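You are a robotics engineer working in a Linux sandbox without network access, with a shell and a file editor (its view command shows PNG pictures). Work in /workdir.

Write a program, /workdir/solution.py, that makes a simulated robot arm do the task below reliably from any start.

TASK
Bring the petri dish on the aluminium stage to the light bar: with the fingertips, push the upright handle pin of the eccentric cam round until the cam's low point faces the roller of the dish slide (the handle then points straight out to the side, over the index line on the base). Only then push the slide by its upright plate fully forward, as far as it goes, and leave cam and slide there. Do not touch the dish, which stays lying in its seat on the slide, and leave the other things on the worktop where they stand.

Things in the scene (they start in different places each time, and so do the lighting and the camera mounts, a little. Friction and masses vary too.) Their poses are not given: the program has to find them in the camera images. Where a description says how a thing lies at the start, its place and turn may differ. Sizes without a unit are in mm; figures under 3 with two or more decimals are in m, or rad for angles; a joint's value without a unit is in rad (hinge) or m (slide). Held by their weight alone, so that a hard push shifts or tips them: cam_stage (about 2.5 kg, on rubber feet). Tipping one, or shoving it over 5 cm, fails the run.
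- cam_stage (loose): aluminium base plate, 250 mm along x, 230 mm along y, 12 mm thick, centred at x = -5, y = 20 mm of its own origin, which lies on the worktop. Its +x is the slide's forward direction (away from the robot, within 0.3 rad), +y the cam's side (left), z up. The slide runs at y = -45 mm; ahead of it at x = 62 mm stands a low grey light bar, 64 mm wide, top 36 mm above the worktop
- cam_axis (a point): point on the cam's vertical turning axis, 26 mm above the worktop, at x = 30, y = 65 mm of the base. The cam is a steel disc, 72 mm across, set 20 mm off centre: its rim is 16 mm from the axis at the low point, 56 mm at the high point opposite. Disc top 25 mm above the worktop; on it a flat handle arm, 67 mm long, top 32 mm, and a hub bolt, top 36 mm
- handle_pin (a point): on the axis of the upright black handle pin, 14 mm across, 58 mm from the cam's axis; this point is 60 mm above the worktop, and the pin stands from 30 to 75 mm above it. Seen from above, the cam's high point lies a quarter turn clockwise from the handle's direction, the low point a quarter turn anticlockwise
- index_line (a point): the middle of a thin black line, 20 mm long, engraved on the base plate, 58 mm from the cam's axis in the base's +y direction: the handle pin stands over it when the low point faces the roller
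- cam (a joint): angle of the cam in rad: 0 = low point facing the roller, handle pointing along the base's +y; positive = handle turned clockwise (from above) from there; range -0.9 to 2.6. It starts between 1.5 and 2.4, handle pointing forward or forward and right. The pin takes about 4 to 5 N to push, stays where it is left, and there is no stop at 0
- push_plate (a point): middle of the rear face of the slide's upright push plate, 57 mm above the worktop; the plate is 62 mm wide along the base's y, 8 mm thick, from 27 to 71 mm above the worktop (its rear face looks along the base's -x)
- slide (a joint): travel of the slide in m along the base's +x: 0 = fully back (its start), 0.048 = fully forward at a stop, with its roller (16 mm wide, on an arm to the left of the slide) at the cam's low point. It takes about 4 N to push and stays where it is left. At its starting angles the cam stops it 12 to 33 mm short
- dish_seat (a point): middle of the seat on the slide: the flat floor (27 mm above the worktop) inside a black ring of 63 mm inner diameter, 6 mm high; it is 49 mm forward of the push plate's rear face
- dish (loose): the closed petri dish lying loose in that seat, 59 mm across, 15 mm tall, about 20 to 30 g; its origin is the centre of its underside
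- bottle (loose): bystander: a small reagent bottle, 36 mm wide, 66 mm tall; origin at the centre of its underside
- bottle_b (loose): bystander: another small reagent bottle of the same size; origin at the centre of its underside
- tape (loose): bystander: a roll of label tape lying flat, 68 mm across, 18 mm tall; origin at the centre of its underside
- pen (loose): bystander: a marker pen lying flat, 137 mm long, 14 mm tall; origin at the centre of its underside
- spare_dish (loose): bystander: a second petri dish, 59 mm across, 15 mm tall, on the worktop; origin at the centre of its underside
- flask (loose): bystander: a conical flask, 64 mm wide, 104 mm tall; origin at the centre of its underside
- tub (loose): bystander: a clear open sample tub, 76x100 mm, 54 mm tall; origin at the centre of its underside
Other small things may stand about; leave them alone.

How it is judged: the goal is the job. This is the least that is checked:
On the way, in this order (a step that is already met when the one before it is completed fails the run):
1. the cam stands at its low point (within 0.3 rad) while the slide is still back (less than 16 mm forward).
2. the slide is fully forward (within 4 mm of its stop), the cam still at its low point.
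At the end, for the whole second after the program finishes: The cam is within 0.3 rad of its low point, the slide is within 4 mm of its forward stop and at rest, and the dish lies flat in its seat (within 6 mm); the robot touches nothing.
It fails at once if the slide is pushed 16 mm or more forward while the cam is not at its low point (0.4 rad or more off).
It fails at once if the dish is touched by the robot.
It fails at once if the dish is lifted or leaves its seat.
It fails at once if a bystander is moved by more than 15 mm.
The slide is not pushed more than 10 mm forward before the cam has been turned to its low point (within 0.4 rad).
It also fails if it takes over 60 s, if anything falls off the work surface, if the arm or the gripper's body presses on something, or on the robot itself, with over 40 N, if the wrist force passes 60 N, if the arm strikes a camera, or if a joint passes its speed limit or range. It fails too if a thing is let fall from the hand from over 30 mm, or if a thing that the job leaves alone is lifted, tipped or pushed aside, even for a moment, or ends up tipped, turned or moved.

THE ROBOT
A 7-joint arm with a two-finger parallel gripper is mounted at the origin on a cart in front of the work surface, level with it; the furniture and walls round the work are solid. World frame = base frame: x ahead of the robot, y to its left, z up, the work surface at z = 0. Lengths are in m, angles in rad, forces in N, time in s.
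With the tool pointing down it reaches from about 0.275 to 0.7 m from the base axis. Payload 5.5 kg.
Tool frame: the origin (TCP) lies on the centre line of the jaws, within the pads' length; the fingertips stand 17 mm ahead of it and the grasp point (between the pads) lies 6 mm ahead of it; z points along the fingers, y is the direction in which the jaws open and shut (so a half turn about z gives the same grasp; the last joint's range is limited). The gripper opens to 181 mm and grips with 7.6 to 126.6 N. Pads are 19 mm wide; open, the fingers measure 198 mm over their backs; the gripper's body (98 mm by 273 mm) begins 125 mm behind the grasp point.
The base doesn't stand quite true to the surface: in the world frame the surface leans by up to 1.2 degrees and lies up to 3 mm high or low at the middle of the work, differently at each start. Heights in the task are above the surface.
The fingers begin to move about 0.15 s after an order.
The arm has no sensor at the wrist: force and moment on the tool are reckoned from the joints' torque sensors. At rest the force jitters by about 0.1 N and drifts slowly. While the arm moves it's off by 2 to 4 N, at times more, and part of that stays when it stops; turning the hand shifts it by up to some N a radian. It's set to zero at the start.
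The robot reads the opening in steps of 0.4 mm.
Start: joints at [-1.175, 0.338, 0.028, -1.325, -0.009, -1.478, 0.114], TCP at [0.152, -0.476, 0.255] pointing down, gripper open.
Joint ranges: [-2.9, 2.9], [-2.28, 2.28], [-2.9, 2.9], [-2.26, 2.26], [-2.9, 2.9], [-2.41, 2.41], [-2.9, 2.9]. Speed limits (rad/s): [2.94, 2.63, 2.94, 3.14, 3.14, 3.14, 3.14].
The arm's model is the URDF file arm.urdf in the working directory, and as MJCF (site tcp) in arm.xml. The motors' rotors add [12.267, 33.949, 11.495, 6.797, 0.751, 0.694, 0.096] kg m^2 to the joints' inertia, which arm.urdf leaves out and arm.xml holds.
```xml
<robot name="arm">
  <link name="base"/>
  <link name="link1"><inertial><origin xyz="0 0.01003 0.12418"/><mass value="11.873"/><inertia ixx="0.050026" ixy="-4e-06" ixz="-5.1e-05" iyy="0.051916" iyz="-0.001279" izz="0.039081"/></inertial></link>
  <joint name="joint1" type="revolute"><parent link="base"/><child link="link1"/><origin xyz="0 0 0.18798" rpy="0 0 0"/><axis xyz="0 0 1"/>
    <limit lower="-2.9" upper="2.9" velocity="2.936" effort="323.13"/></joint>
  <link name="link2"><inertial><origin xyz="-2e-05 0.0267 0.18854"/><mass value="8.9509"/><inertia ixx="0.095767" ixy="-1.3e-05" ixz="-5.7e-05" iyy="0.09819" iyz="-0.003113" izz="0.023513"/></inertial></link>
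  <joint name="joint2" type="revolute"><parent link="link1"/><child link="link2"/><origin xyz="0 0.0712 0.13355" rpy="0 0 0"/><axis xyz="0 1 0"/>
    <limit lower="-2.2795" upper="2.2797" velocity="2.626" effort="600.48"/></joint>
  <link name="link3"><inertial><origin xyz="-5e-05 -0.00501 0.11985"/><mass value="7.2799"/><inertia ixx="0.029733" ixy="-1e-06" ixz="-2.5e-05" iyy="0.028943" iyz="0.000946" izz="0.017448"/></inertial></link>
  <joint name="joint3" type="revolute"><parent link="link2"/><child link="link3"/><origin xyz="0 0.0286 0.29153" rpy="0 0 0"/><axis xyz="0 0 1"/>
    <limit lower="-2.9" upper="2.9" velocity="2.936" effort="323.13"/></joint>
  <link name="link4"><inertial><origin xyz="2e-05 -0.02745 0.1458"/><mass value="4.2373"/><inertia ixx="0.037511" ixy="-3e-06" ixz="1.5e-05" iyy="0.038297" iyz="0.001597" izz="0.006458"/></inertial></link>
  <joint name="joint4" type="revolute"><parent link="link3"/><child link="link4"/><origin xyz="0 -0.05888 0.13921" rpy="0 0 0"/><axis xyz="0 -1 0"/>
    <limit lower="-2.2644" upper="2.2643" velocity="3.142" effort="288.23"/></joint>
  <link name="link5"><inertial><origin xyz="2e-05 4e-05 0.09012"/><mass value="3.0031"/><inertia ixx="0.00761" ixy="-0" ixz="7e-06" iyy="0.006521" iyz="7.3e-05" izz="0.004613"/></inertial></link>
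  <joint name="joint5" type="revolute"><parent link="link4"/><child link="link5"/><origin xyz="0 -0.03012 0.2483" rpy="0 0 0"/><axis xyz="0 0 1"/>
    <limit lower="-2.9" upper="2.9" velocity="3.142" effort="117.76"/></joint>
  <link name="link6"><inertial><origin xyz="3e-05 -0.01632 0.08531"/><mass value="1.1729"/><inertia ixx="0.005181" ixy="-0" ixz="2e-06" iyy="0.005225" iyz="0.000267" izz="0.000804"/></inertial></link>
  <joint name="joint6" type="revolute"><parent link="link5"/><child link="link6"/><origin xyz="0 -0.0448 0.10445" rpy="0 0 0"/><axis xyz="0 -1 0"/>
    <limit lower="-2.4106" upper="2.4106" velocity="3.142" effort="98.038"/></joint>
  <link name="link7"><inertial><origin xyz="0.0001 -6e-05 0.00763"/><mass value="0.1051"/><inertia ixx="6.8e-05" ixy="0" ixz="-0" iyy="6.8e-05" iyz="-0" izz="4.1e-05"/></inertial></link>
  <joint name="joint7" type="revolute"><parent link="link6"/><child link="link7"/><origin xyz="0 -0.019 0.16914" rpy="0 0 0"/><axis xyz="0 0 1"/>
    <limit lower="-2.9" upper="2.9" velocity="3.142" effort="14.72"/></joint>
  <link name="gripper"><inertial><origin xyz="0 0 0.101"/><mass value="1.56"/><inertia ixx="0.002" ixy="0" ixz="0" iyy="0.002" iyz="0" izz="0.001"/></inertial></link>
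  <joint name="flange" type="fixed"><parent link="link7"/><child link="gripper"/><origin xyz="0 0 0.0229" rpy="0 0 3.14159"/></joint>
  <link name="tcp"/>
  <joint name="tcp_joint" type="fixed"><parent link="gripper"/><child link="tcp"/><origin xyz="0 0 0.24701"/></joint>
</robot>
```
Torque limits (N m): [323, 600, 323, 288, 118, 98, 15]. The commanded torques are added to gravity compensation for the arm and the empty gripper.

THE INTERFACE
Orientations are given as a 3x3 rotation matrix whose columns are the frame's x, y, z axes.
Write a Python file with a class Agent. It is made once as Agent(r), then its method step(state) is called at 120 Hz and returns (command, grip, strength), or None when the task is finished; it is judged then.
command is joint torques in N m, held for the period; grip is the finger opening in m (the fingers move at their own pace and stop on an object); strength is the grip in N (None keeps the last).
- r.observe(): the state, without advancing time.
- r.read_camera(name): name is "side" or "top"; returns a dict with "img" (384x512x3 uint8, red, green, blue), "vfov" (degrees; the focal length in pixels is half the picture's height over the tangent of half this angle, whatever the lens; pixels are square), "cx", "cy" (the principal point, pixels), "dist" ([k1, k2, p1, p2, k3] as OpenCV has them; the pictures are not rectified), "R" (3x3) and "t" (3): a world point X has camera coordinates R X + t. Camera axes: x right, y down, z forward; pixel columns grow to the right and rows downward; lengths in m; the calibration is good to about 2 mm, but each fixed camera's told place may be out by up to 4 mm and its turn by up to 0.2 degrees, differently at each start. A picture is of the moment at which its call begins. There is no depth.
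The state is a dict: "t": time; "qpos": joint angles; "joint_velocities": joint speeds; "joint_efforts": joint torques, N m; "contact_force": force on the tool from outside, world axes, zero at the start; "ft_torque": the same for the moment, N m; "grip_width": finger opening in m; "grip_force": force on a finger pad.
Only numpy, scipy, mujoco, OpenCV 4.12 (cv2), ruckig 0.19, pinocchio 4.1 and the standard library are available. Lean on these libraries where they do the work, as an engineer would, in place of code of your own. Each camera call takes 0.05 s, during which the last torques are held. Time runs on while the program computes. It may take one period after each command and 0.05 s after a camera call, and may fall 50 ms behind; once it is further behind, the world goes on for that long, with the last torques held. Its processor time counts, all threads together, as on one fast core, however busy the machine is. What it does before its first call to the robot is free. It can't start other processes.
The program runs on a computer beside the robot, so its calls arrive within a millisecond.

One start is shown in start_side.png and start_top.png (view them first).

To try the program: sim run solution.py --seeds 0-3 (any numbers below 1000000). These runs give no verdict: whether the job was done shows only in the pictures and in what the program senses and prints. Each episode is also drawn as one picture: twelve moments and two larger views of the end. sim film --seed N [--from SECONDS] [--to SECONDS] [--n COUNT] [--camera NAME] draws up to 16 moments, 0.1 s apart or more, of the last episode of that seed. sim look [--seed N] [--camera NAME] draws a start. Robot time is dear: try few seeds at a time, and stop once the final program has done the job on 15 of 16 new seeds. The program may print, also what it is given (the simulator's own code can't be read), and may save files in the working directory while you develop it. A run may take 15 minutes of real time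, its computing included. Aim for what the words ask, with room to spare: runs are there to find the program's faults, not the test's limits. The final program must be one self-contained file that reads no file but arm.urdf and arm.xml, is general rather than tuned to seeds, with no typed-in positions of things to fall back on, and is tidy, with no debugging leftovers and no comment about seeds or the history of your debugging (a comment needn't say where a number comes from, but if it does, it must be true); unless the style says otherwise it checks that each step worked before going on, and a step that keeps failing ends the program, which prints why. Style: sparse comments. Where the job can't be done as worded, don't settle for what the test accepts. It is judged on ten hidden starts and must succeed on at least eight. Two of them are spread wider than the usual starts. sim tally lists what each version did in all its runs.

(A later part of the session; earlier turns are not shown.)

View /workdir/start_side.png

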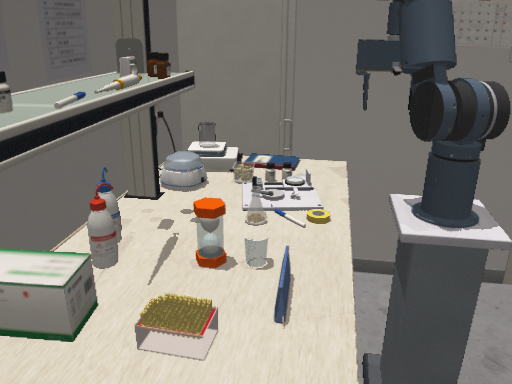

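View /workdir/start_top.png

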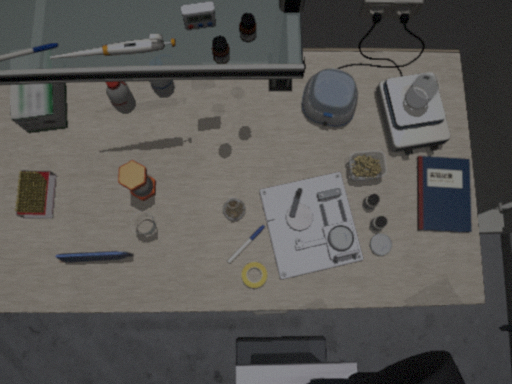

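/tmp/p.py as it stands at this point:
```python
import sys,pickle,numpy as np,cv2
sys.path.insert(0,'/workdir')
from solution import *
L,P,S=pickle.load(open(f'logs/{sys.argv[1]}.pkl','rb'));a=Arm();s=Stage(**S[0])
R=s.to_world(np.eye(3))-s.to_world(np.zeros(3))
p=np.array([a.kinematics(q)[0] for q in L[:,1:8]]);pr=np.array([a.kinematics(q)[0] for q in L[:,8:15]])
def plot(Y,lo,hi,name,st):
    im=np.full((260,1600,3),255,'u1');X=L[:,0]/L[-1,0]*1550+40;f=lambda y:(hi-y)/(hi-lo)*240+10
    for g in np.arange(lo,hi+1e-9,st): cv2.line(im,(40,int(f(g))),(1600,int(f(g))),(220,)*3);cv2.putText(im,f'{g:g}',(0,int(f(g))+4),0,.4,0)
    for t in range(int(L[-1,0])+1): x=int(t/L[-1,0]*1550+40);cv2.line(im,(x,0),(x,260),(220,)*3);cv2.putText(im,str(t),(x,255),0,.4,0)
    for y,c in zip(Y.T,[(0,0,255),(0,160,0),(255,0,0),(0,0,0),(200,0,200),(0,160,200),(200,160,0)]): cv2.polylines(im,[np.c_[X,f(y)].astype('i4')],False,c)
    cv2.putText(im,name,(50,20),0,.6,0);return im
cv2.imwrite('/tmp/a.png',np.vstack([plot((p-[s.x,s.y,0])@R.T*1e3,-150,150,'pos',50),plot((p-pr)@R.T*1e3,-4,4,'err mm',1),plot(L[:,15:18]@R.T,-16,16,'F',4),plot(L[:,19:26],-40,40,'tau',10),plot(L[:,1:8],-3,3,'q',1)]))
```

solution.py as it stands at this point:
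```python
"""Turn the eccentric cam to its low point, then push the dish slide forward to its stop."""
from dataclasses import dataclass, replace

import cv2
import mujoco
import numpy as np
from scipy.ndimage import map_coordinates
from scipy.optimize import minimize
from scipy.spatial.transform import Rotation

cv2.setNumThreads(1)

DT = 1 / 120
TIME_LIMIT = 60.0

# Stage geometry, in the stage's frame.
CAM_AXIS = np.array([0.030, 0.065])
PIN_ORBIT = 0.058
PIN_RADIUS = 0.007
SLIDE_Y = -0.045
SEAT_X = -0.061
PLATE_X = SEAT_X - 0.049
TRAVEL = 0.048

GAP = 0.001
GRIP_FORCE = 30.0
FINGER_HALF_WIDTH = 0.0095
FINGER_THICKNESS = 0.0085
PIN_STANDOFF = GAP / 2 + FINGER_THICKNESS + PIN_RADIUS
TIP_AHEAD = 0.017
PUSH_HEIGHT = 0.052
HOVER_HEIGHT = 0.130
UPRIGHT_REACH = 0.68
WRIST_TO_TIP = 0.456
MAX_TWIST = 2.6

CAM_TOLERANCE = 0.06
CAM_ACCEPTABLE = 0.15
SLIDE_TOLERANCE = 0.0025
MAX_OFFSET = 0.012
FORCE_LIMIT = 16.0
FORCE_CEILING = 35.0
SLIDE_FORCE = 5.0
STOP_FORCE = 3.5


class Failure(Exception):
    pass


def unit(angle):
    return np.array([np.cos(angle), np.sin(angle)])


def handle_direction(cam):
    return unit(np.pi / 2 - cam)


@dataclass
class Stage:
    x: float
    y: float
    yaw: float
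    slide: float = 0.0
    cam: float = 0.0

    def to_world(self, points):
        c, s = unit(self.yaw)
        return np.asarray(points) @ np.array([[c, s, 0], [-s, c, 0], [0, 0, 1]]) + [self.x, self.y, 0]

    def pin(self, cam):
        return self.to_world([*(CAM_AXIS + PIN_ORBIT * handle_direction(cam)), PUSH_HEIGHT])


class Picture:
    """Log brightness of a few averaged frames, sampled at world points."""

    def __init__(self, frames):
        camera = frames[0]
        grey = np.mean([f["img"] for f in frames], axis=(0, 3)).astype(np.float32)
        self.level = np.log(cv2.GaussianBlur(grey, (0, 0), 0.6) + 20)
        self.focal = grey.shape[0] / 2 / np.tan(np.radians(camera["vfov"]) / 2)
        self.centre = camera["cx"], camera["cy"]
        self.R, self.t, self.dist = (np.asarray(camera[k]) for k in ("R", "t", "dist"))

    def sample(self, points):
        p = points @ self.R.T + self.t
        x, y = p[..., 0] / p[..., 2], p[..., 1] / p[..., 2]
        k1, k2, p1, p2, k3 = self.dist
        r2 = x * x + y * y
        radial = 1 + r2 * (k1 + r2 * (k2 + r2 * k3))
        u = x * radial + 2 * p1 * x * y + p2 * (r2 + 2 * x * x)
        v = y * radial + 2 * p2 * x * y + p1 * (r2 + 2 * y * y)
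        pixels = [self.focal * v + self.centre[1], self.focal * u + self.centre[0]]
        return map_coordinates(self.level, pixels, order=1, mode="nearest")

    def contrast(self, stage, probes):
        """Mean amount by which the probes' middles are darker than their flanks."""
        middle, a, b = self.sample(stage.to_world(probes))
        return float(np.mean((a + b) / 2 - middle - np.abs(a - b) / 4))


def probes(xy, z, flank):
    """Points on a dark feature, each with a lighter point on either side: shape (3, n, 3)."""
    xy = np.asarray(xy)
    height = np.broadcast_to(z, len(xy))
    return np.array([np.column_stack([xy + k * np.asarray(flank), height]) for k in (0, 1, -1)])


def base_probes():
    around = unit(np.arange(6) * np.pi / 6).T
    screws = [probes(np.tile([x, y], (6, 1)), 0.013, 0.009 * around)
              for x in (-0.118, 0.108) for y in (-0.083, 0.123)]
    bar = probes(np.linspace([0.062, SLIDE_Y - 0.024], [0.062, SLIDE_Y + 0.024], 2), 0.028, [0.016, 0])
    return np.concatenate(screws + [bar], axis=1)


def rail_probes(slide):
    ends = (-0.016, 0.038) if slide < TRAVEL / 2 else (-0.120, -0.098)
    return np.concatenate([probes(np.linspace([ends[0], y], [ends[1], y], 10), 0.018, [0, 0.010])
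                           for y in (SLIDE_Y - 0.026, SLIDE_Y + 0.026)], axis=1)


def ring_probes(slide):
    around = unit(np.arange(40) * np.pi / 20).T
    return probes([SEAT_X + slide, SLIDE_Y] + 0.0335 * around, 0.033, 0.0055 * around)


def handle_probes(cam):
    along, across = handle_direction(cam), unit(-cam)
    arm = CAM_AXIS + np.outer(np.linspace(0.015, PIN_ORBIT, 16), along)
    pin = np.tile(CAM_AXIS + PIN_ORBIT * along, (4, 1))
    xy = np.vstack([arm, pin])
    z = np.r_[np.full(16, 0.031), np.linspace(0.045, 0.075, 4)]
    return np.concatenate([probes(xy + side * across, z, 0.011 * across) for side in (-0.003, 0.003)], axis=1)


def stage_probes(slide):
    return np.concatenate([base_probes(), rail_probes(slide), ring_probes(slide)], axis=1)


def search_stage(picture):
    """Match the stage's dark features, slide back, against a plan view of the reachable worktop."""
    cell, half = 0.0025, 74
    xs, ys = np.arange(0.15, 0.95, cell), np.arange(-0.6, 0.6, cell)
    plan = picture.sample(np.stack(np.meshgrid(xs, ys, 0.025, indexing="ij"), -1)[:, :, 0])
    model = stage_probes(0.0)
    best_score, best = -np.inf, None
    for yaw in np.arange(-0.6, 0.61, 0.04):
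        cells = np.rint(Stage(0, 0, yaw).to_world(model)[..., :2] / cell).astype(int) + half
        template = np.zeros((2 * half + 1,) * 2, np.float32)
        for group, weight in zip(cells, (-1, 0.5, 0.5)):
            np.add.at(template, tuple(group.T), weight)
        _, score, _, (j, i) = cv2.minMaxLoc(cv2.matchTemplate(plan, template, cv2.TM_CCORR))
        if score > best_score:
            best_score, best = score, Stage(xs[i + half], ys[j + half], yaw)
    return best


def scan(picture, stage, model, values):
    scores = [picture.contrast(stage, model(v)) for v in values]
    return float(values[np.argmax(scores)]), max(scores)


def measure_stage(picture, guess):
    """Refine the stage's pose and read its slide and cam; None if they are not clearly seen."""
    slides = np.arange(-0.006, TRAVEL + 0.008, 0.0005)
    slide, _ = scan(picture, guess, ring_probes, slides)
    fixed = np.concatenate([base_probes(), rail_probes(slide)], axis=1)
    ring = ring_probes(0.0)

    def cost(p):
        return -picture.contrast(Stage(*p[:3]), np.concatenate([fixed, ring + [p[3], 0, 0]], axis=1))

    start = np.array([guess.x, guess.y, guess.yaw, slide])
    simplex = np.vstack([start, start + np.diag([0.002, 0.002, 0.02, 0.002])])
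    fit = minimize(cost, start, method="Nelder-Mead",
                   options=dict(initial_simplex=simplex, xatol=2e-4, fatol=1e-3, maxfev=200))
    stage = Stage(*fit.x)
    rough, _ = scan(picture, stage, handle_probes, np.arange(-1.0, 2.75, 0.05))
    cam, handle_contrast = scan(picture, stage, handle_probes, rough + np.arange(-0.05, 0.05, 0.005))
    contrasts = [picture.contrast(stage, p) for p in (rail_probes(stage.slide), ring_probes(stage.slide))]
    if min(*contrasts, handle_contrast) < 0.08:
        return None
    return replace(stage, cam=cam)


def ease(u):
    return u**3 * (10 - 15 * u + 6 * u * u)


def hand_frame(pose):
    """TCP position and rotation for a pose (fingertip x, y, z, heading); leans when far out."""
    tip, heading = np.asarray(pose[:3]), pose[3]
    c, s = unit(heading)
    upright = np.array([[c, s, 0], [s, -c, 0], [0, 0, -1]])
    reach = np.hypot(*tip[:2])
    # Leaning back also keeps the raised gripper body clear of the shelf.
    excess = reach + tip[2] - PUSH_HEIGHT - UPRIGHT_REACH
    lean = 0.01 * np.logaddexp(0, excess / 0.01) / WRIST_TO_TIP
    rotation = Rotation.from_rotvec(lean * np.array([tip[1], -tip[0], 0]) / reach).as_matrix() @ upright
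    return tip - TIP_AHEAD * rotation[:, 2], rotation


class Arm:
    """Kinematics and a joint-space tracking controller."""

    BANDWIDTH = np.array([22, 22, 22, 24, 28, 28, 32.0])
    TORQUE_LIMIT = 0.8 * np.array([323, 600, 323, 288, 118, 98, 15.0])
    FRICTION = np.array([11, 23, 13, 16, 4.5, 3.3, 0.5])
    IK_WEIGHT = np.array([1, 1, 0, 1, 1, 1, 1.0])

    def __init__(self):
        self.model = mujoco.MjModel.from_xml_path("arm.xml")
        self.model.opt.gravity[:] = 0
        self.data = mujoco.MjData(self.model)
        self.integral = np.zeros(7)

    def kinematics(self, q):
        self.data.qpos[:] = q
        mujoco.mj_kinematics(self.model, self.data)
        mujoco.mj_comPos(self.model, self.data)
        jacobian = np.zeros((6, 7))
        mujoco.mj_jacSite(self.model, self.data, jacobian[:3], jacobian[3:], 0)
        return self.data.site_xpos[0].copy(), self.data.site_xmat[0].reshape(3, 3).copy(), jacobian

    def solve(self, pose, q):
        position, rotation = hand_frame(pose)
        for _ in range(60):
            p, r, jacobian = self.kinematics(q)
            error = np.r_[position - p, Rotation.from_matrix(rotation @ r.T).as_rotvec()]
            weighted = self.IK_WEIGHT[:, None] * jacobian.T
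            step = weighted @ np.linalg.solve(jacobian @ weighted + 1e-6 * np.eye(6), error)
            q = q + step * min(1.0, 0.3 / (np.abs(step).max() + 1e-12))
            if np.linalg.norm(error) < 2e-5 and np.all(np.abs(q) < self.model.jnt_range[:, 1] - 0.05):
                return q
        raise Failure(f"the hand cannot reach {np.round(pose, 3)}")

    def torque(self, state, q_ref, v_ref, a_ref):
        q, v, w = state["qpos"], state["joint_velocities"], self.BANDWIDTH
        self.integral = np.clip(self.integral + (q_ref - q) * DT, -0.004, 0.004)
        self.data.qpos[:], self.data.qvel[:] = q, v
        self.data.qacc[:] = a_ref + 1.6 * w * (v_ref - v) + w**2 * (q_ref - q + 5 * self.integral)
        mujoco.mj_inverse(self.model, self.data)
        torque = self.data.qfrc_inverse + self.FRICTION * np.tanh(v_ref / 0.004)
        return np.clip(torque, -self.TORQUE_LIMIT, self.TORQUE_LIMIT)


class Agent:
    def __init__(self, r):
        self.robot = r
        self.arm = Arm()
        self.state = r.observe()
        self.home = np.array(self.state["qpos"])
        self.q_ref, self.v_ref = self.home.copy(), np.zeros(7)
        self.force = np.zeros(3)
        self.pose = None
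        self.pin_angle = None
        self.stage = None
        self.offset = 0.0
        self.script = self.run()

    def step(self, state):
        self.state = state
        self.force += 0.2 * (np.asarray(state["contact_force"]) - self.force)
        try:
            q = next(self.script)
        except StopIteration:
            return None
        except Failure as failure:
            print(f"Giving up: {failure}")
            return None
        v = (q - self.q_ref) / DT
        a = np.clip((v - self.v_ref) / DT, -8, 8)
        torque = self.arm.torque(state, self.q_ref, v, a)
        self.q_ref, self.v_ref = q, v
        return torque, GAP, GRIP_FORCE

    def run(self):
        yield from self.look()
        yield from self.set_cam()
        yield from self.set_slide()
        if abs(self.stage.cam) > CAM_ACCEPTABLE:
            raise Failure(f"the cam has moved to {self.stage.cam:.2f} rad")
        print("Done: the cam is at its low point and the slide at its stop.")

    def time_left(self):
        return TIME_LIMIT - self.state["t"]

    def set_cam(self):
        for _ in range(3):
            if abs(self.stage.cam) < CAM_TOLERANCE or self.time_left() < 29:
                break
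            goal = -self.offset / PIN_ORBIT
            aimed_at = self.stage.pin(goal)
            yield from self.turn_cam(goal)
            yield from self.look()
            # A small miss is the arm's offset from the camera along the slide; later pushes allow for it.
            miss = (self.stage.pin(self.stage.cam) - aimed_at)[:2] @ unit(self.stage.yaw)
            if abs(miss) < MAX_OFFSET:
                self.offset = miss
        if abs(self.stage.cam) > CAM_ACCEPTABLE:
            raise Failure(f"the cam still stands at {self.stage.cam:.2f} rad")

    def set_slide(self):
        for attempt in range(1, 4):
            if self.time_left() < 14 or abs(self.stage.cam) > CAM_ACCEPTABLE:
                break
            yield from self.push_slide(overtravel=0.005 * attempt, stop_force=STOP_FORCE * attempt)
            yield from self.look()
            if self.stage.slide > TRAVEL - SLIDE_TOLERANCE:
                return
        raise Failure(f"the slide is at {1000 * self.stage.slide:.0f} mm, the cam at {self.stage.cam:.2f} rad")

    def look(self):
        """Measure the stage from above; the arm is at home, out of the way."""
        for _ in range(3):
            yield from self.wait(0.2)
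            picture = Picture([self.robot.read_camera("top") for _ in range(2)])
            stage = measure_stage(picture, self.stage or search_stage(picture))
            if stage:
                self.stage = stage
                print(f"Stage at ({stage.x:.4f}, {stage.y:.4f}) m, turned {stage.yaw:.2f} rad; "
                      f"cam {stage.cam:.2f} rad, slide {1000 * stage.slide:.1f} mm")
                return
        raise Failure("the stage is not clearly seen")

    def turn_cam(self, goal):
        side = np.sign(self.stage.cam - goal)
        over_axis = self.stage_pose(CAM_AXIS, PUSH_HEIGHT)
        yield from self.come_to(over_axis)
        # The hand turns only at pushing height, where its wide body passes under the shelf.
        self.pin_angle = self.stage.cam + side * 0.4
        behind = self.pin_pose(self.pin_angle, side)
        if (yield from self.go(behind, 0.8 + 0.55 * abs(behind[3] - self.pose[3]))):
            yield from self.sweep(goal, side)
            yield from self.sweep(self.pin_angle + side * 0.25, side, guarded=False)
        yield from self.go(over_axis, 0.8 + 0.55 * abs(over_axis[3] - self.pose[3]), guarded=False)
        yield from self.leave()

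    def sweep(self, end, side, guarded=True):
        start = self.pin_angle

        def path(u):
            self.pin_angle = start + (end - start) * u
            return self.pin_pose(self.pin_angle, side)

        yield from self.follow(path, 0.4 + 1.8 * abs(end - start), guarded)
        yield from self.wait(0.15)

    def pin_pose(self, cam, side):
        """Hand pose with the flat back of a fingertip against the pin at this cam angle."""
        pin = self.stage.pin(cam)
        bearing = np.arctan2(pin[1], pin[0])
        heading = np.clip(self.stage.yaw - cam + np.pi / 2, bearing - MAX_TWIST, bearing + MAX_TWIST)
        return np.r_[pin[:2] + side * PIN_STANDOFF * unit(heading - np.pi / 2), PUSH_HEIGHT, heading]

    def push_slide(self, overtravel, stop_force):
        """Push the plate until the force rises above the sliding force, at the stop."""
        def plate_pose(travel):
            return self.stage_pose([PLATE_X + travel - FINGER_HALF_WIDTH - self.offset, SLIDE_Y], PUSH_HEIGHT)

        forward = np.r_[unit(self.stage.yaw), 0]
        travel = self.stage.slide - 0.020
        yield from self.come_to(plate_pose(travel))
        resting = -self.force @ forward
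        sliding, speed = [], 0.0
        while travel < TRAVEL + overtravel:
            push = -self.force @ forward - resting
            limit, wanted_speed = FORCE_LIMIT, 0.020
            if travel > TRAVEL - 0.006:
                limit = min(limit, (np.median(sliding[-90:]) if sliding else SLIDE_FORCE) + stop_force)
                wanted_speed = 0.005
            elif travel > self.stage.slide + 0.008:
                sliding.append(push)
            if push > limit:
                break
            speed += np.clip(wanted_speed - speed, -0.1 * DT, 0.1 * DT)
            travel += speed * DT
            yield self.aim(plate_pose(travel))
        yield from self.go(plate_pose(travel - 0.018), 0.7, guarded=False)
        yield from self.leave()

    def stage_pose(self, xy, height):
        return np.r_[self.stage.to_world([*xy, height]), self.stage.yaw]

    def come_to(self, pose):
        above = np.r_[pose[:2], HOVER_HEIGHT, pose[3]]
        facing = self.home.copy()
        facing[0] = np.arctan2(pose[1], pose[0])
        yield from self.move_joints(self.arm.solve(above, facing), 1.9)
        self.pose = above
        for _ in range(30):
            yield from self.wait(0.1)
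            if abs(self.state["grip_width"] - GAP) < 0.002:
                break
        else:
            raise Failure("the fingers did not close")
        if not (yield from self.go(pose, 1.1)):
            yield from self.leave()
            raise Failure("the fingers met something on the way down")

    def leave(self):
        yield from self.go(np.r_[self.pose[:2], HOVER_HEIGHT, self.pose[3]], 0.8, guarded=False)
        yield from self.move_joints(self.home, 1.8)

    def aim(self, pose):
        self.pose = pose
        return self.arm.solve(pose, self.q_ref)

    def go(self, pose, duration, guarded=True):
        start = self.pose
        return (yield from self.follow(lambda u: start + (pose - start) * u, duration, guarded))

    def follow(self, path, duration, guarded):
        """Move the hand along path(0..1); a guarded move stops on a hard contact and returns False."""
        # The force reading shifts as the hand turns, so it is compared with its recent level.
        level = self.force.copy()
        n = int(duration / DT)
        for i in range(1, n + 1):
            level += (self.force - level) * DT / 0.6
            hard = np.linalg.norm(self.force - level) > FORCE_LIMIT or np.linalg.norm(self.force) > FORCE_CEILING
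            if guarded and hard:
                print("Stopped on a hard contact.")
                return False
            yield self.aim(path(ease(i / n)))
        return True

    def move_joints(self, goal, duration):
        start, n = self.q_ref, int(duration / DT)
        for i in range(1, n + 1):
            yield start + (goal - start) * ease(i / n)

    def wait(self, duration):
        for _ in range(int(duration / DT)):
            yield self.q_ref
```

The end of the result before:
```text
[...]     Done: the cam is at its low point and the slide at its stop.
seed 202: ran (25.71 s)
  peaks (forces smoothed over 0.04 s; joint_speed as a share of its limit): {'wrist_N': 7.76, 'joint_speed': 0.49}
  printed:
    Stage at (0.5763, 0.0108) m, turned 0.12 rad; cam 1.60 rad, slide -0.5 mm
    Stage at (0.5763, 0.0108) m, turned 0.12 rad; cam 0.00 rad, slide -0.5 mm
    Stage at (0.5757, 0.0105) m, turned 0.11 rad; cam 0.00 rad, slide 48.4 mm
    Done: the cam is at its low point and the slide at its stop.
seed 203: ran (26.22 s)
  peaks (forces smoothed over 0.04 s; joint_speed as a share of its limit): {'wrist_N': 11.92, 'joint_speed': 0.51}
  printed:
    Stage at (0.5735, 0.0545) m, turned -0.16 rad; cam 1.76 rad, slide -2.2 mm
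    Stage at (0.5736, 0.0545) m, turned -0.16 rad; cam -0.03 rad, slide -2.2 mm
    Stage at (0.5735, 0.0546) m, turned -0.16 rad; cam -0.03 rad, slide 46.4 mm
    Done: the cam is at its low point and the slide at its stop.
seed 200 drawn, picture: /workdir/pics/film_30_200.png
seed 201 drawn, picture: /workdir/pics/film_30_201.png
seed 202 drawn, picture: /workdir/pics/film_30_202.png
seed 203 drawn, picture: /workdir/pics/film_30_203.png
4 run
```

```bash
cd /workdir; python - <<'E'
s=open('solution.py').read()
def rep(a,b):
    global s
    assert a in s,a
    s=s.replace(a,b)
rep('''        yield from self.set_cam()
        yield from self.set_slide()''','''        slide_start = self.stage.slide
        yield from self.set_cam()
        yield from self.set_slide(slide_start + TRAVEL)''')
rep("def set_slide(self):","def set_slide(self, stop):")
rep("self.stage.slide > TRAVEL - SLIDE_TOLERANCE","self.stage.slide > stop - SLIDE_TOLERANCE")
open('solution.py','w').write(s)
E
sim run solution.py --seeds 300-307 | grep -v drawn
```

```text
seed 300: ran (26.08 s)
  peaks (forces smoothed over 0.04 s; joint_speed as a share of its limit): {'wrist_N': 9.91, 'joint_speed': 0.54}
  printed:
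    Stage at (0.5669, 0.1084) m, turned -0.15 rad; cam 1.58 rad, slide -0.5 mm
    Stage at (0.5668, 0.1084) m, turned -0.15 rad; cam -0.02 rad, slide -0.4 mm
    Stage at (0.5673, 0.1084) m, turned -0.15 rad; cam -0.03 rad, slide 47.3 mm
    Done: the cam is at its low point and the slide at its stop.
seed 301: ran (38.96 s)
  peaks (forces smoothed over 0.04 s; joint_speed as a share of its limit): {'wrist_N': 10.99, 'joint_speed': 0.62}
  printed:
    Stage at (0.5304, -0.0001) m, turned 0.26 rad; cam 1.70 rad, slide -0.0 mm
    Stage at (0.5306, -0.0001) m, turned 0.26 rad; cam -0.12 rad, slide -0.4 mm
    Stage at (0.5305, -0.0001) m, turned 0.26 rad; cam 0.03 rad, slide -0.2 mm
    Stage at (0.5299, -0.0003) m, turned 0.26 rad; cam 0.04 rad, slide 48.6 mm
    Done: the cam is at its low point and the slide at its stop.
seed 302: ran (25.65 s)
  peaks (forces smoothed over 0.04 s; joint_speed as a share of its limit): {'wrist_N': 9.25, 'joint_speed': 0.48}
  printed:
    Stage at (0.5216, -0.0724) m, turned 0.03 rad; cam 1.59 rad, slide -0.2 mm
    Stage at (0.5215, -0.0723) m, turned 0.03 rad; cam 0.06 rad, slide -0.1 mm
    Stage at (0.5222, -0.0725) m, turned 0.03 rad; cam 0.04 rad, slide 46.8 mm
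    Done: the cam is at its low point and the slide at its stop.
seed 303: ran (26.73 s)
  peaks (forces smoothed over 0.04 s; joint_speed as a share of its limit): {'wrist_N': 10.25, 'joint_speed': 0.49}
  printed:
    Stage at (0.5586, -0.0664) m, turned -0.14 rad; cam 2.03 rad, slide 0.5 mm
    Stage at (0.5586, -0.0664) m, turned -0.14 rad; cam 0.03 rad, slide 0.6 mm
    Stage at (0.5587, -0.0665) m, turned -0.14 rad; cam 0.02 rad, slide 48.4 mm
    Done: the cam is at its low point and the slide at its stop.
seed 304: ran (27.35 s, 0.05 s of it while the program computed)
  peaks (forces smoothed over 0.04 s; joint_speed as a share of its limit): {'wrist_N': 9.94, 'joint_speed': 0.49}
  printed:
    Stage at (0.5856, -0.0347) m, turned 0.09 rad; cam 2.18 rad, slide 0.2 mm
    Stage at (0.5852, -0.0348) m, turned 0.08 rad; cam -0.05 rad, slide 0.7 mm
    Stage at (0.5847, -0.0351) m, turned 0.08 rad; cam -0.06 rad, slide 49.4 mm
    Done: the cam is at its low point and the slide at its stop.
seed 305: ran (27.89 s)
  peaks (forces smoothed over 0.04 s; joint_speed as a share of its limit): {'wrist_N': 9.54, 'joint_speed': 0.55}
  printed:
    Stage at (0.6024, 0.1345) m, turned 0.03 rad; cam 2.29 rad, slide 0.8 mm
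    Stage at (0.6024, 0.1345) m, turned 0.03 rad; cam -0.00 rad, slide 0.8 mm
    Stage at (0.6027, 0.1346) m, turned 0.02 rad; cam -0.02 rad, slide 48.3 mm
    Done: the cam is at its low point and the slide at its stop.
seed 306: ran (26.85 s)
  peaks (forces smoothed over 0.04 s; joint_speed as a share of its limit): {'wrist_N': 7.75, 'joint_speed': 0.49}
  printed:
    Stage at (0.5711, 0.0151) m, turned 0.22 rad; cam 2.09 rad, slide 0.6 mm
    Stage at (0.5711, 0.0150) m, turned 0.21 rad; cam -0.02 rad, slide 0.6 mm
    Stage at (0.5713, 0.0149) m, turned 0.21 rad; cam -0.02 rad, slide 48.3 mm
    Done: the cam is at its low point and the slide at its stop.
seed 307: ran (26.66 s, 0.07 s of it while the program computed)
  peaks (forces smoothed over 0.04 s; joint_speed as a share of its limit): {'wrist_N': 11.23, 'joint_speed': 0.49}
  printed:
    Stage at (0.5170, -0.0007) m, turned 0.24 rad; cam 1.75 rad, slide -0.3 mm
    Stage at (0.5170, -0.0007) m, turned 0.24 rad; cam 0.04 rad, slide -0.5 mm
    Stage at (0.5172, -0.0008) m, turned 0.24 rad; cam 0.03 rad, slide 47.2 mm
    Done: the cam is at its low point and the slide at its stop.
8 run
```

```bash
cd /workdir; sim run solution.py --seeds 308-315 | grep -v drawn; sim tally | tail -4; python - <<'E'
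import cv2,glob,numpy as np
T=[]
for s in range(300,316):
    im=cv2.imread(glob.glob(f'pics/film_*_{s}.png')[0])[675:][140:330,220:470]
    im=cv2.resize(im,None,fx=2,fy=2,interpolation=cv2.INTER_CUBIC);cv2.putText(im,str(s),(5,20),0,.7,(0,0,255),2);T.append(im)
cv2.imwrite('/tmp/a.png',np.vstack([np.hstack(T[i*4:i*4+4]) for i in range(4)]))
E
```

View /tmp/a.png

```bash
cd /workdir; sed -n '1,50p;225,420p' solution.py
```

```text
seed 308: ran (27.33 s)
  peaks (forces smoothed over 0.04 s; joint_speed as a share of its limit): {'wrist_N': 10.82, 'joint_speed': 0.49}
  printed:
    Stage at (0.5621, 0.0031) m, turned -0.00 rad; cam 2.18 rad, slide -0.7 mm
    Stage at (0.5621, 0.0031) m, turned -0.00 rad; cam -0.05 rad, slide -0.7 mm
    Stage at (0.5622, 0.0029) m, turned -0.00 rad; cam -0.05 rad, slide 47.0 mm
    Done: the cam is at its low point and the slide at its stop.
seed 309: ran (38.87 s)
  peaks (forces smoothed over 0.04 s; joint_speed as a share of its limit): {'wrist_N': 8.73, 'joint_speed': 0.51}
  printed:
    Stage at (0.5793, 0.0443) m, turned -0.01 rad; cam 2.12 rad, slide -0.2 mm
    Stage at (0.5792, 0.0443) m, turned -0.01 rad; cam 0.09 rad, slide -0.1 mm
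    Stage at (0.5792, 0.0444) m, turned -0.01 rad; cam 0.03 rad, slide -0.1 mm
    Stage at (0.5804, 0.0439) m, turned -0.01 rad; cam 0.01 rad, slide 46.7 mm
    Done: the cam is at its low point and the slide at its stop.
seed 310: ran (26.88 s, 0.05 s of it while the program computed)
  peaks (forces smoothed over 0.04 s; joint_speed as a share of its limit): {'wrist_N': 9.85, 'joint_speed': 0.53}
  printed:
    Stage at (0.5780, 0.0816) m, turned 0.11 rad; cam 1.91 rad, slide -0.8 mm
    Stage at (0.5779, 0.0816) m, turned 0.11 rad; cam -0.02 rad, slide -0.7 mm
    Stage at (0.5776, 0.0816) m, turned 0.11 rad; cam -0.03 rad, slide 47.8 mm
    Done: the cam is at its low point and the slide at its stop.
seed 311: ran (39.13 s)
  peaks (forces smoothed over 0.04 s; joint_speed as a share of its limit): {'wrist_N': 8.13, 'joint_speed': 0.5}
  printed:
    Stage at (0.5446, -0.0248) m, turned 0.12 rad; cam 2.30 rad, slide -0.3 mm
    Stage at (0.5445, -0.0247) m, turned 0.13 rad; cam 0.08 rad, slide -0.2 mm
    Stage at (0.5444, -0.0248) m, turned 0.12 rad; cam 0.02 rad, slide -0.1 mm
    Stage at (0.5453, -0.0247) m, turned 0.12 rad; cam -0.01 rad, slide 47.5 mm
    Done: the cam is at its low point and the slide at its stop.
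seed 312: ran (38.31 s)
  peaks (forces smoothed over 0.04 s; joint_speed as a share of its limit): {'wrist_N': 9.21, 'joint_speed': 0.61}
  printed:
    Stage at (0.5417, 0.0515) m, turned -0.28 rad; cam 1.67 rad, slide -1.2 mm
    Stage at (0.5417, 0.0515) m, turned -0.28 rad; cam -0.09 rad, slide -1.2 mm
    Stage at (0.5417, 0.0515) m, turned -0.28 rad; cam 0.03 rad, slide -1.2 mm
    Stage at (0.5422, 0.0516) m, turned -0.29 rad; cam 0.01 rad, slide 46.5 mm
    Done: the cam is at its low point and the slide at its stop.
seed 313: ran (27.14 s)
  peaks (forces smoothed over 0.04 s; joint_speed as a share of its limit): {'wrist_N': 14.98, 'joint_speed': 0.49}
  printed:
    Stage at (0.5642, -0.0277) m, turned -0.06 rad; cam 2.15 rad, slide -2.1 mm
    Stage at (0.5642, -0.0277) m, turned -0.06 rad; cam 0.01 rad, slide -2.1 mm
    Stage at (0.5644, -0.0277) m, turned -0.06 rad; cam 0.01 rad, slide 46.2 mm
    Done: the cam is at its low point and the slide at its stop.
seed 314: ran (26.09 s, 0.05 s of it while the program computed)
  peaks (forces smoothed over 0.04 s; joint_speed as a share of its limit): {'wrist_N': 15.58, 'joint_speed': 0.54}
  printed:
    Stage at (0.5489, 0.0871) m, turned 0.04 rad; cam 1.64 rad, slide -0.2 mm
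    Stage at (0.5488, 0.0870) m, turned 0.04 rad; cam -0.06 rad, slide 0.1 mm
    Stage at (0.5502, 0.0871) m, turned 0.04 rad; cam -0.08 rad, slide 47.2 mm
    Done: the cam is at its low point and the slide at its stop.
seed 315: ran (38.43 s)
  peaks (forces smoothed over 0.04 s; joint_speed as a share of its limit): {'wrist_N': 9.22, 'joint_speed': 0.61}
  printed:
    Stage at (0.5195, 0.0931) m, turned 0.14 rad; cam 1.56 rad, slide -1.2 mm
    Stage at (0.5195, 0.0931) m, turned 0.14 rad; cam -0.08 rad, slide -1.3 mm
    Stage at (0.5196, 0.0931) m, turned 0.14 rad; cam 0.02 rad, slide -1.3 mm
    Stage at (0.5197, 0.0930) m, turned 0.14 rad; cam 0.01 rad, slide 46.5 mm
    Done: the cam is at its low point and the slide at its stop.
8 run
version 6, dbg.py: 1 runs, on seeds 100; peak wrist force 13 N, highest fall 0 mm, largest shift of a thing to be left alone 0 mm
version 7, dbg.py: 1 runs, on seeds 100; peak wrist force 11 N, highest fall 0 mm, largest shift of a thing to be left alone 0 mm
version 8, solution.py: 6 runs, on seeds 11,100,200-203; peak wrist force 12 N, highest fall 0 mm, largest shift of a thing to be left alone 0 mm
version 9, solution.py as it stands: 16 runs, on seeds 300-315; peak wrist force 16 N, highest fall 0 mm, largest shift of a thing to be left alone 0 mm
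```

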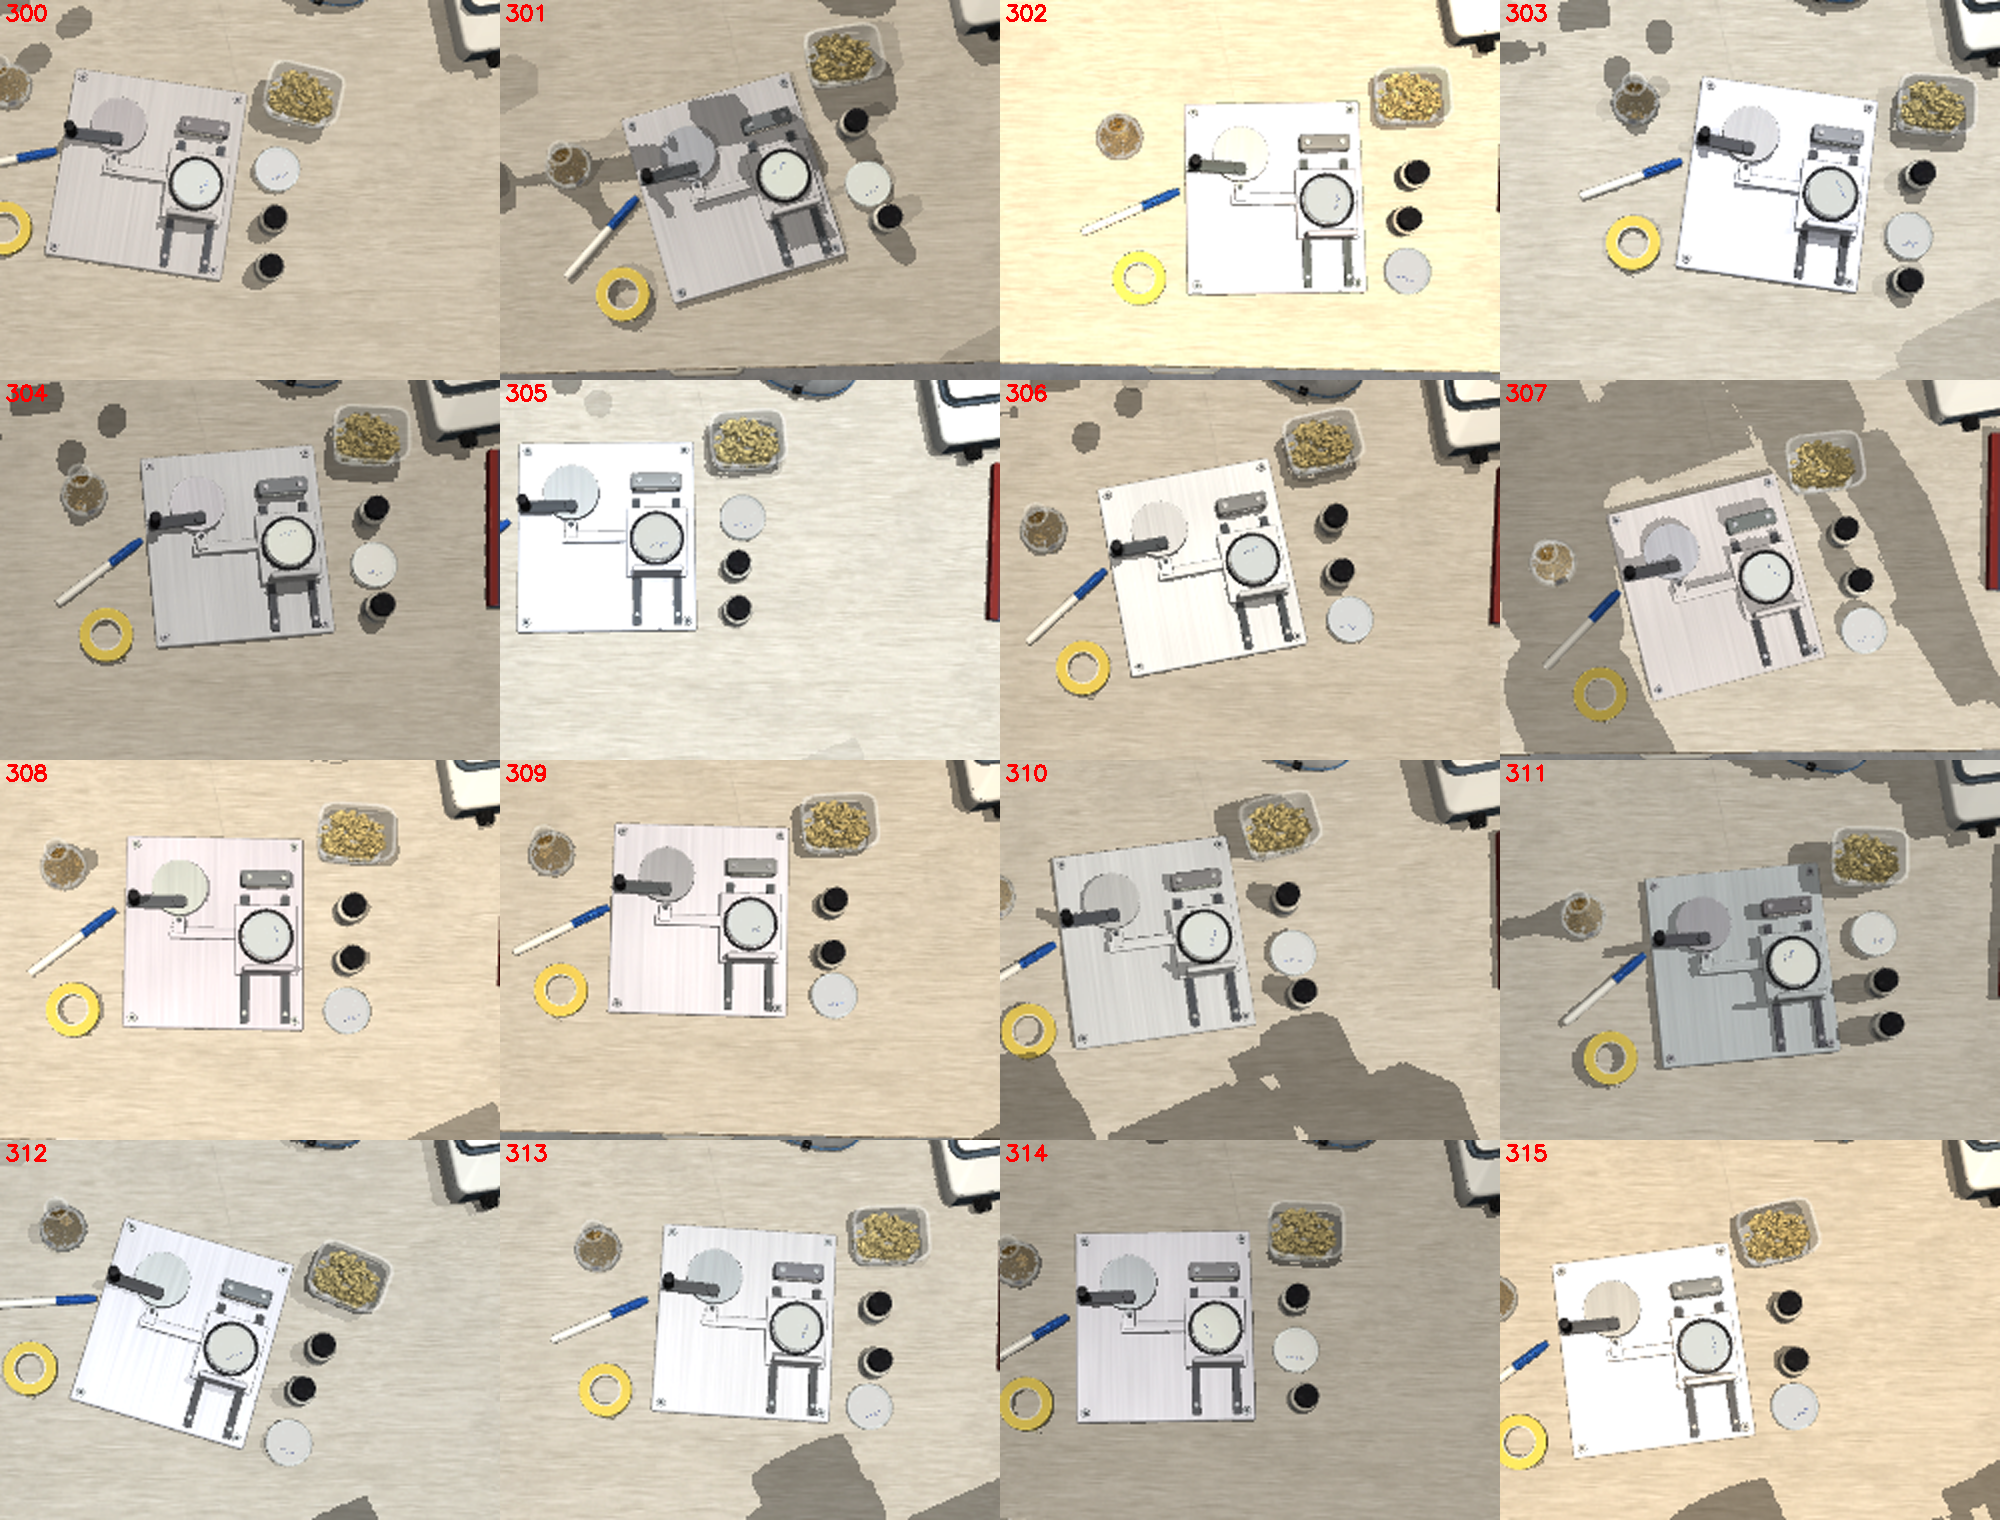

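```text
"""Turn the eccentric cam to its low point, then push the dish slide forward to its stop."""
from dataclasses import dataclass, replace

import cv2
import mujoco
import numpy as np
from scipy.ndimage import map_coordinates
from scipy.optimize import minimize
from scipy.spatial.transform import Rotation

cv2.setNumThreads(1)

DT = 1 / 120
TIME_LIMIT = 60.0

# Stage geometry, in the stage's frame.
CAM_AXIS = np.array([0.030, 0.065])
PIN_ORBIT = 0.058
PIN_RADIUS = 0.007
SLIDE_Y = -0.045
SEAT_X = -0.061
PLATE_X = SEAT_X - 0.049
TRAVEL = 0.048

GAP = 0.001
GRIP_FORCE = 30.0
FINGER_HALF_WIDTH = 0.0095
FINGER_THICKNESS = 0.0085
PIN_STANDOFF = GAP / 2 + FINGER_THICKNESS + PIN_RADIUS
TIP_AHEAD = 0.017
PUSH_HEIGHT = 0.052
HOVER_HEIGHT = 0.130
UPRIGHT_REACH = 0.68
WRIST_TO_TIP = 0.456
MAX_TWIST = 2.6

CAM_TOLERANCE = 0.06
CAM_ACCEPTABLE = 0.15
SLIDE_TOLERANCE = 0.0025
MAX_OFFSET = 0.012
FORCE_LIMIT = 16.0
FORCE_CEILING = 35.0
SLIDE_FORCE = 5.0
STOP_FORCE = 3.5


class Failure(Exception):
    pass


        return self.data.site_xpos[0].copy(), self.data.site_xmat[0].reshape(3, 3).copy(), jacobian

    def solve(self, pose, q):
        position, rotation = hand_frame(pose)
        for _ in range(60):
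            p, r, jacobian = self.kinematics(q)
            error = np.r_[position - p, Rotation.from_matrix(rotation @ r.T).as_rotvec()]
            weighted = self.IK_WEIGHT[:, None] * jacobian.T
            step = weighted @ np.linalg.solve(jacobian @ weighted + 1e-6 * np.eye(6), error)
            q = q + step * min(1.0, 0.3 / (np.abs(step).max() + 1e-12))
            if np.linalg.norm(error) < 2e-5 and np.all(np.abs(q) < self.model.jnt_range[:, 1] - 0.05):
                return q
        raise Failure(f"the hand cannot reach {np.round(pose, 3)}")

    def torque(self, state, q_ref, v_ref, a_ref):
        q, v, w = state["qpos"], state["joint_velocities"], self.BANDWIDTH
        self.integral = np.clip(self.integral + (q_ref - q) * DT, -0.004, 0.004)
        self.data.qpos[:], self.data.qvel[:] = q, v
        self.data.qacc[:] = a_ref + 1.6 * w * (v_ref - v) + w**2 * (q_ref - q + 5 * self.integral)
        mujoco.mj_inverse(self.model, self.data)
        torque = self.data.qfrc_inverse + self.FRICTION * np.tanh(v_ref / 0.004)
        return np.clip(torque, -self.TORQUE_LIMIT, self.TORQUE_LIMIT)


class Agent:
    def __init__(self, r):
        self.robot = r
        self.arm = Arm()
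        self.state = r.observe()
        self.home = np.array(self.state["qpos"])
        self.q_ref, self.v_ref = self.home.copy(), np.zeros(7)
        self.force = np.zeros(3)
        self.pose = None
        self.pin_angle = None
        self.stage = None
        self.offset = 0.0
        self.script = self.run()

    def step(self, state):
        self.state = state
        self.force += 0.2 * (np.asarray(state["contact_force"]) - self.force)
        try:
            q = next(self.script)
        except StopIteration:
            return None
        except Failure as failure:
            print(f"Giving up: {failure}")
            return None
        v = (q - self.q_ref) / DT
        a = np.clip((v - self.v_ref) / DT, -8, 8)
        torque = self.arm.torque(state, self.q_ref, v, a)
        self.q_ref, self.v_ref = q, v
        return torque, GAP, GRIP_FORCE

    def run(self):
        yield from self.look()
        slide_start = self.stage.slide
        yield from self.set_cam()
        yield from self.set_slide(slide_start + TRAVEL)
        if abs(self.stage.cam) > CAM_ACCEPTABLE:
            raise Failure(f"the cam has moved to {self.stage.cam:.2f} rad")
        print("Done: the cam is at its low point and the slide at its stop.")

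    def time_left(self):
        return TIME_LIMIT - self.state["t"]

    def set_cam(self):
        for _ in range(3):
            if abs(self.stage.cam) < CAM_TOLERANCE or self.time_left() < 29:
                break
            goal = -self.offset / PIN_ORBIT
            aimed_at = self.stage.pin(goal)
            yield from self.turn_cam(goal)
            yield from self.look()
            # A small miss is the arm's offset from the camera along the slide; later pushes allow for it.
            miss = (self.stage.pin(self.stage.cam) - aimed_at)[:2] @ unit(self.stage.yaw)
            if abs(miss) < MAX_OFFSET:
                self.offset = miss
        if abs(self.stage.cam) > CAM_ACCEPTABLE:
            raise Failure(f"the cam still stands at {self.stage.cam:.2f} rad")

    def set_slide(self, stop):
        for attempt in range(1, 4):
            if self.time_left() < 14 or abs(self.stage.cam) > CAM_ACCEPTABLE:
                break
            yield from self.push_slide(overtravel=0.005 * attempt, stop_force=STOP_FORCE * attempt)
            yield from self.look()
            if self.stage.slide > stop - SLIDE_TOLERANCE:
                return
        raise Failure(f"the slide is at {1000 * self.stage.slide:.0f} mm, the cam at {self.stage.cam:.2f} rad")

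    def look(self):
        """Measure the stage from above; the arm is at home, out of the way."""
        for _ in range(3):
            yield from self.wait(0.2)
            picture = Picture([self.robot.read_camera("top") for _ in range(2)])
            stage = measure_stage(picture, self.stage or search_stage(picture))
            if stage:
                self.stage = stage
                print(f"Stage at ({stage.x:.4f}, {stage.y:.4f}) m, turned {stage.yaw:.2f} rad; "
                      f"cam {stage.cam:.2f} rad, slide {1000 * stage.slide:.1f} mm")
                return
        raise Failure("the stage is not clearly seen")

    def turn_cam(self, goal):
        side = np.sign(self.stage.cam - goal)
        over_axis = self.stage_pose(CAM_AXIS, PUSH_HEIGHT)
        yield from self.come_to(over_axis)
        # The hand turns only at pushing height, where its wide body passes under the shelf.
        self.pin_angle = self.stage.cam + side * 0.4
        behind = self.pin_pose(self.pin_angle, side)
        if (yield from self.go(behind, 0.8 + 0.55 * abs(behind[3] - self.pose[3]))):
            yield from self.sweep(goal, side)
            yield from self.sweep(self.pin_angle + side * 0.25, side, guarded=False)
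        yield from self.go(over_axis, 0.8 + 0.55 * abs(over_axis[3] - self.pose[3]), guarded=False)
        yield from self.leave()

    def sweep(self, end, side, guarded=True):
        start = self.pin_angle

        def path(u):
            self.pin_angle = start + (end - start) * u
            return self.pin_pose(self.pin_angle, side)

        yield from self.follow(path, 0.4 + 1.8 * abs(end - start), guarded)
        yield from self.wait(0.15)

    def pin_pose(self, cam, side):
        """Hand pose with the flat back of a fingertip against the pin at this cam angle."""
        pin = self.stage.pin(cam)
        bearing = np.arctan2(pin[1], pin[0])
        heading = np.clip(self.stage.yaw - cam + np.pi / 2, bearing - MAX_TWIST, bearing + MAX_TWIST)
        return np.r_[pin[:2] + side * PIN_STANDOFF * unit(heading - np.pi / 2), PUSH_HEIGHT, heading]

    def push_slide(self, overtravel, stop_force):
        """Push the plate until the force rises above the sliding force, at the stop."""
        def plate_pose(travel):
            return self.stage_pose([PLATE_X + travel - FINGER_HALF_WIDTH - self.offset, SLIDE_Y], PUSH_HEIGHT)

        forward = np.r_[unit(self.stage.yaw), 0]
        travel = self.stage.slide - 0.020
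        yield from self.come_to(plate_pose(travel))
        resting = -self.force @ forward
        sliding, speed = [], 0.0
        while travel < TRAVEL + overtravel:
            push = -self.force @ forward - resting
            limit, wanted_speed = FORCE_LIMIT, 0.020
            if travel > TRAVEL - 0.006:
                limit = min(limit, (np.median(sliding[-90:]) if sliding else SLIDE_FORCE) + stop_force)
                wanted_speed = 0.005
            elif travel > self.stage.slide + 0.008:
                sliding.append(push)
            if push > limit:
                break
            speed += np.clip(wanted_speed - speed, -0.1 * DT, 0.1 * DT)
            travel += speed * DT
            yield self.aim(plate_pose(travel))
        yield from self.go(plate_pose(travel - 0.018), 0.7, guarded=False)
        yield from self.leave()

    def stage_pose(self, xy, height):
        return np.r_[self.stage.to_world([*xy, height]), self.stage.yaw]

    def come_to(self, pose):
        above = np.r_[pose[:2], HOVER_HEIGHT, pose[3]]
        facing = self.home.copy()
        facing[0] = np.arctan2(pose[1], pose[0])
        yield from self.move_joints(self.arm.solve(above, facing), 1.9)
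        self.pose = above
        for _ in range(30):
            yield from self.wait(0.1)
            if abs(self.state["grip_width"] - GAP) < 0.002:
                break
        else:
            raise Failure("the fingers did not close")
        if not (yield from self.go(pose, 1.1)):
            yield from self.leave()
            raise Failure("the fingers met something on the way down")

    def leave(self):
        yield from self.go(np.r_[self.pose[:2], HOVER_HEIGHT, self.pose[3]], 0.8, guarded=False)
        yield from self.move_joints(self.home, 1.8)

    def aim(self, pose):
        self.pose = pose
        return self.arm.solve(pose, self.q_ref)

    def go(self, pose, duration, guarded=True):
        start = self.pose
        return (yield from self.follow(lambda u: start + (pose - start) * u, duration, guarded))

    def follow(self, path, duration, guarded):
        """Move the hand along path(0..1); a guarded move stops on a hard contact and returns False."""
        # The force reading shifts as the hand turns, so it is compared with its recent level.
        level = self.force.copy()
        n = int(duration / DT)
```

```bash
cd /workdir; rm -rf dbg.py cap.py data logs __pycache__; ls
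```

```text
arm.urdf
arm.xml
pics
solution.py
start_side.png
start_top.png
```

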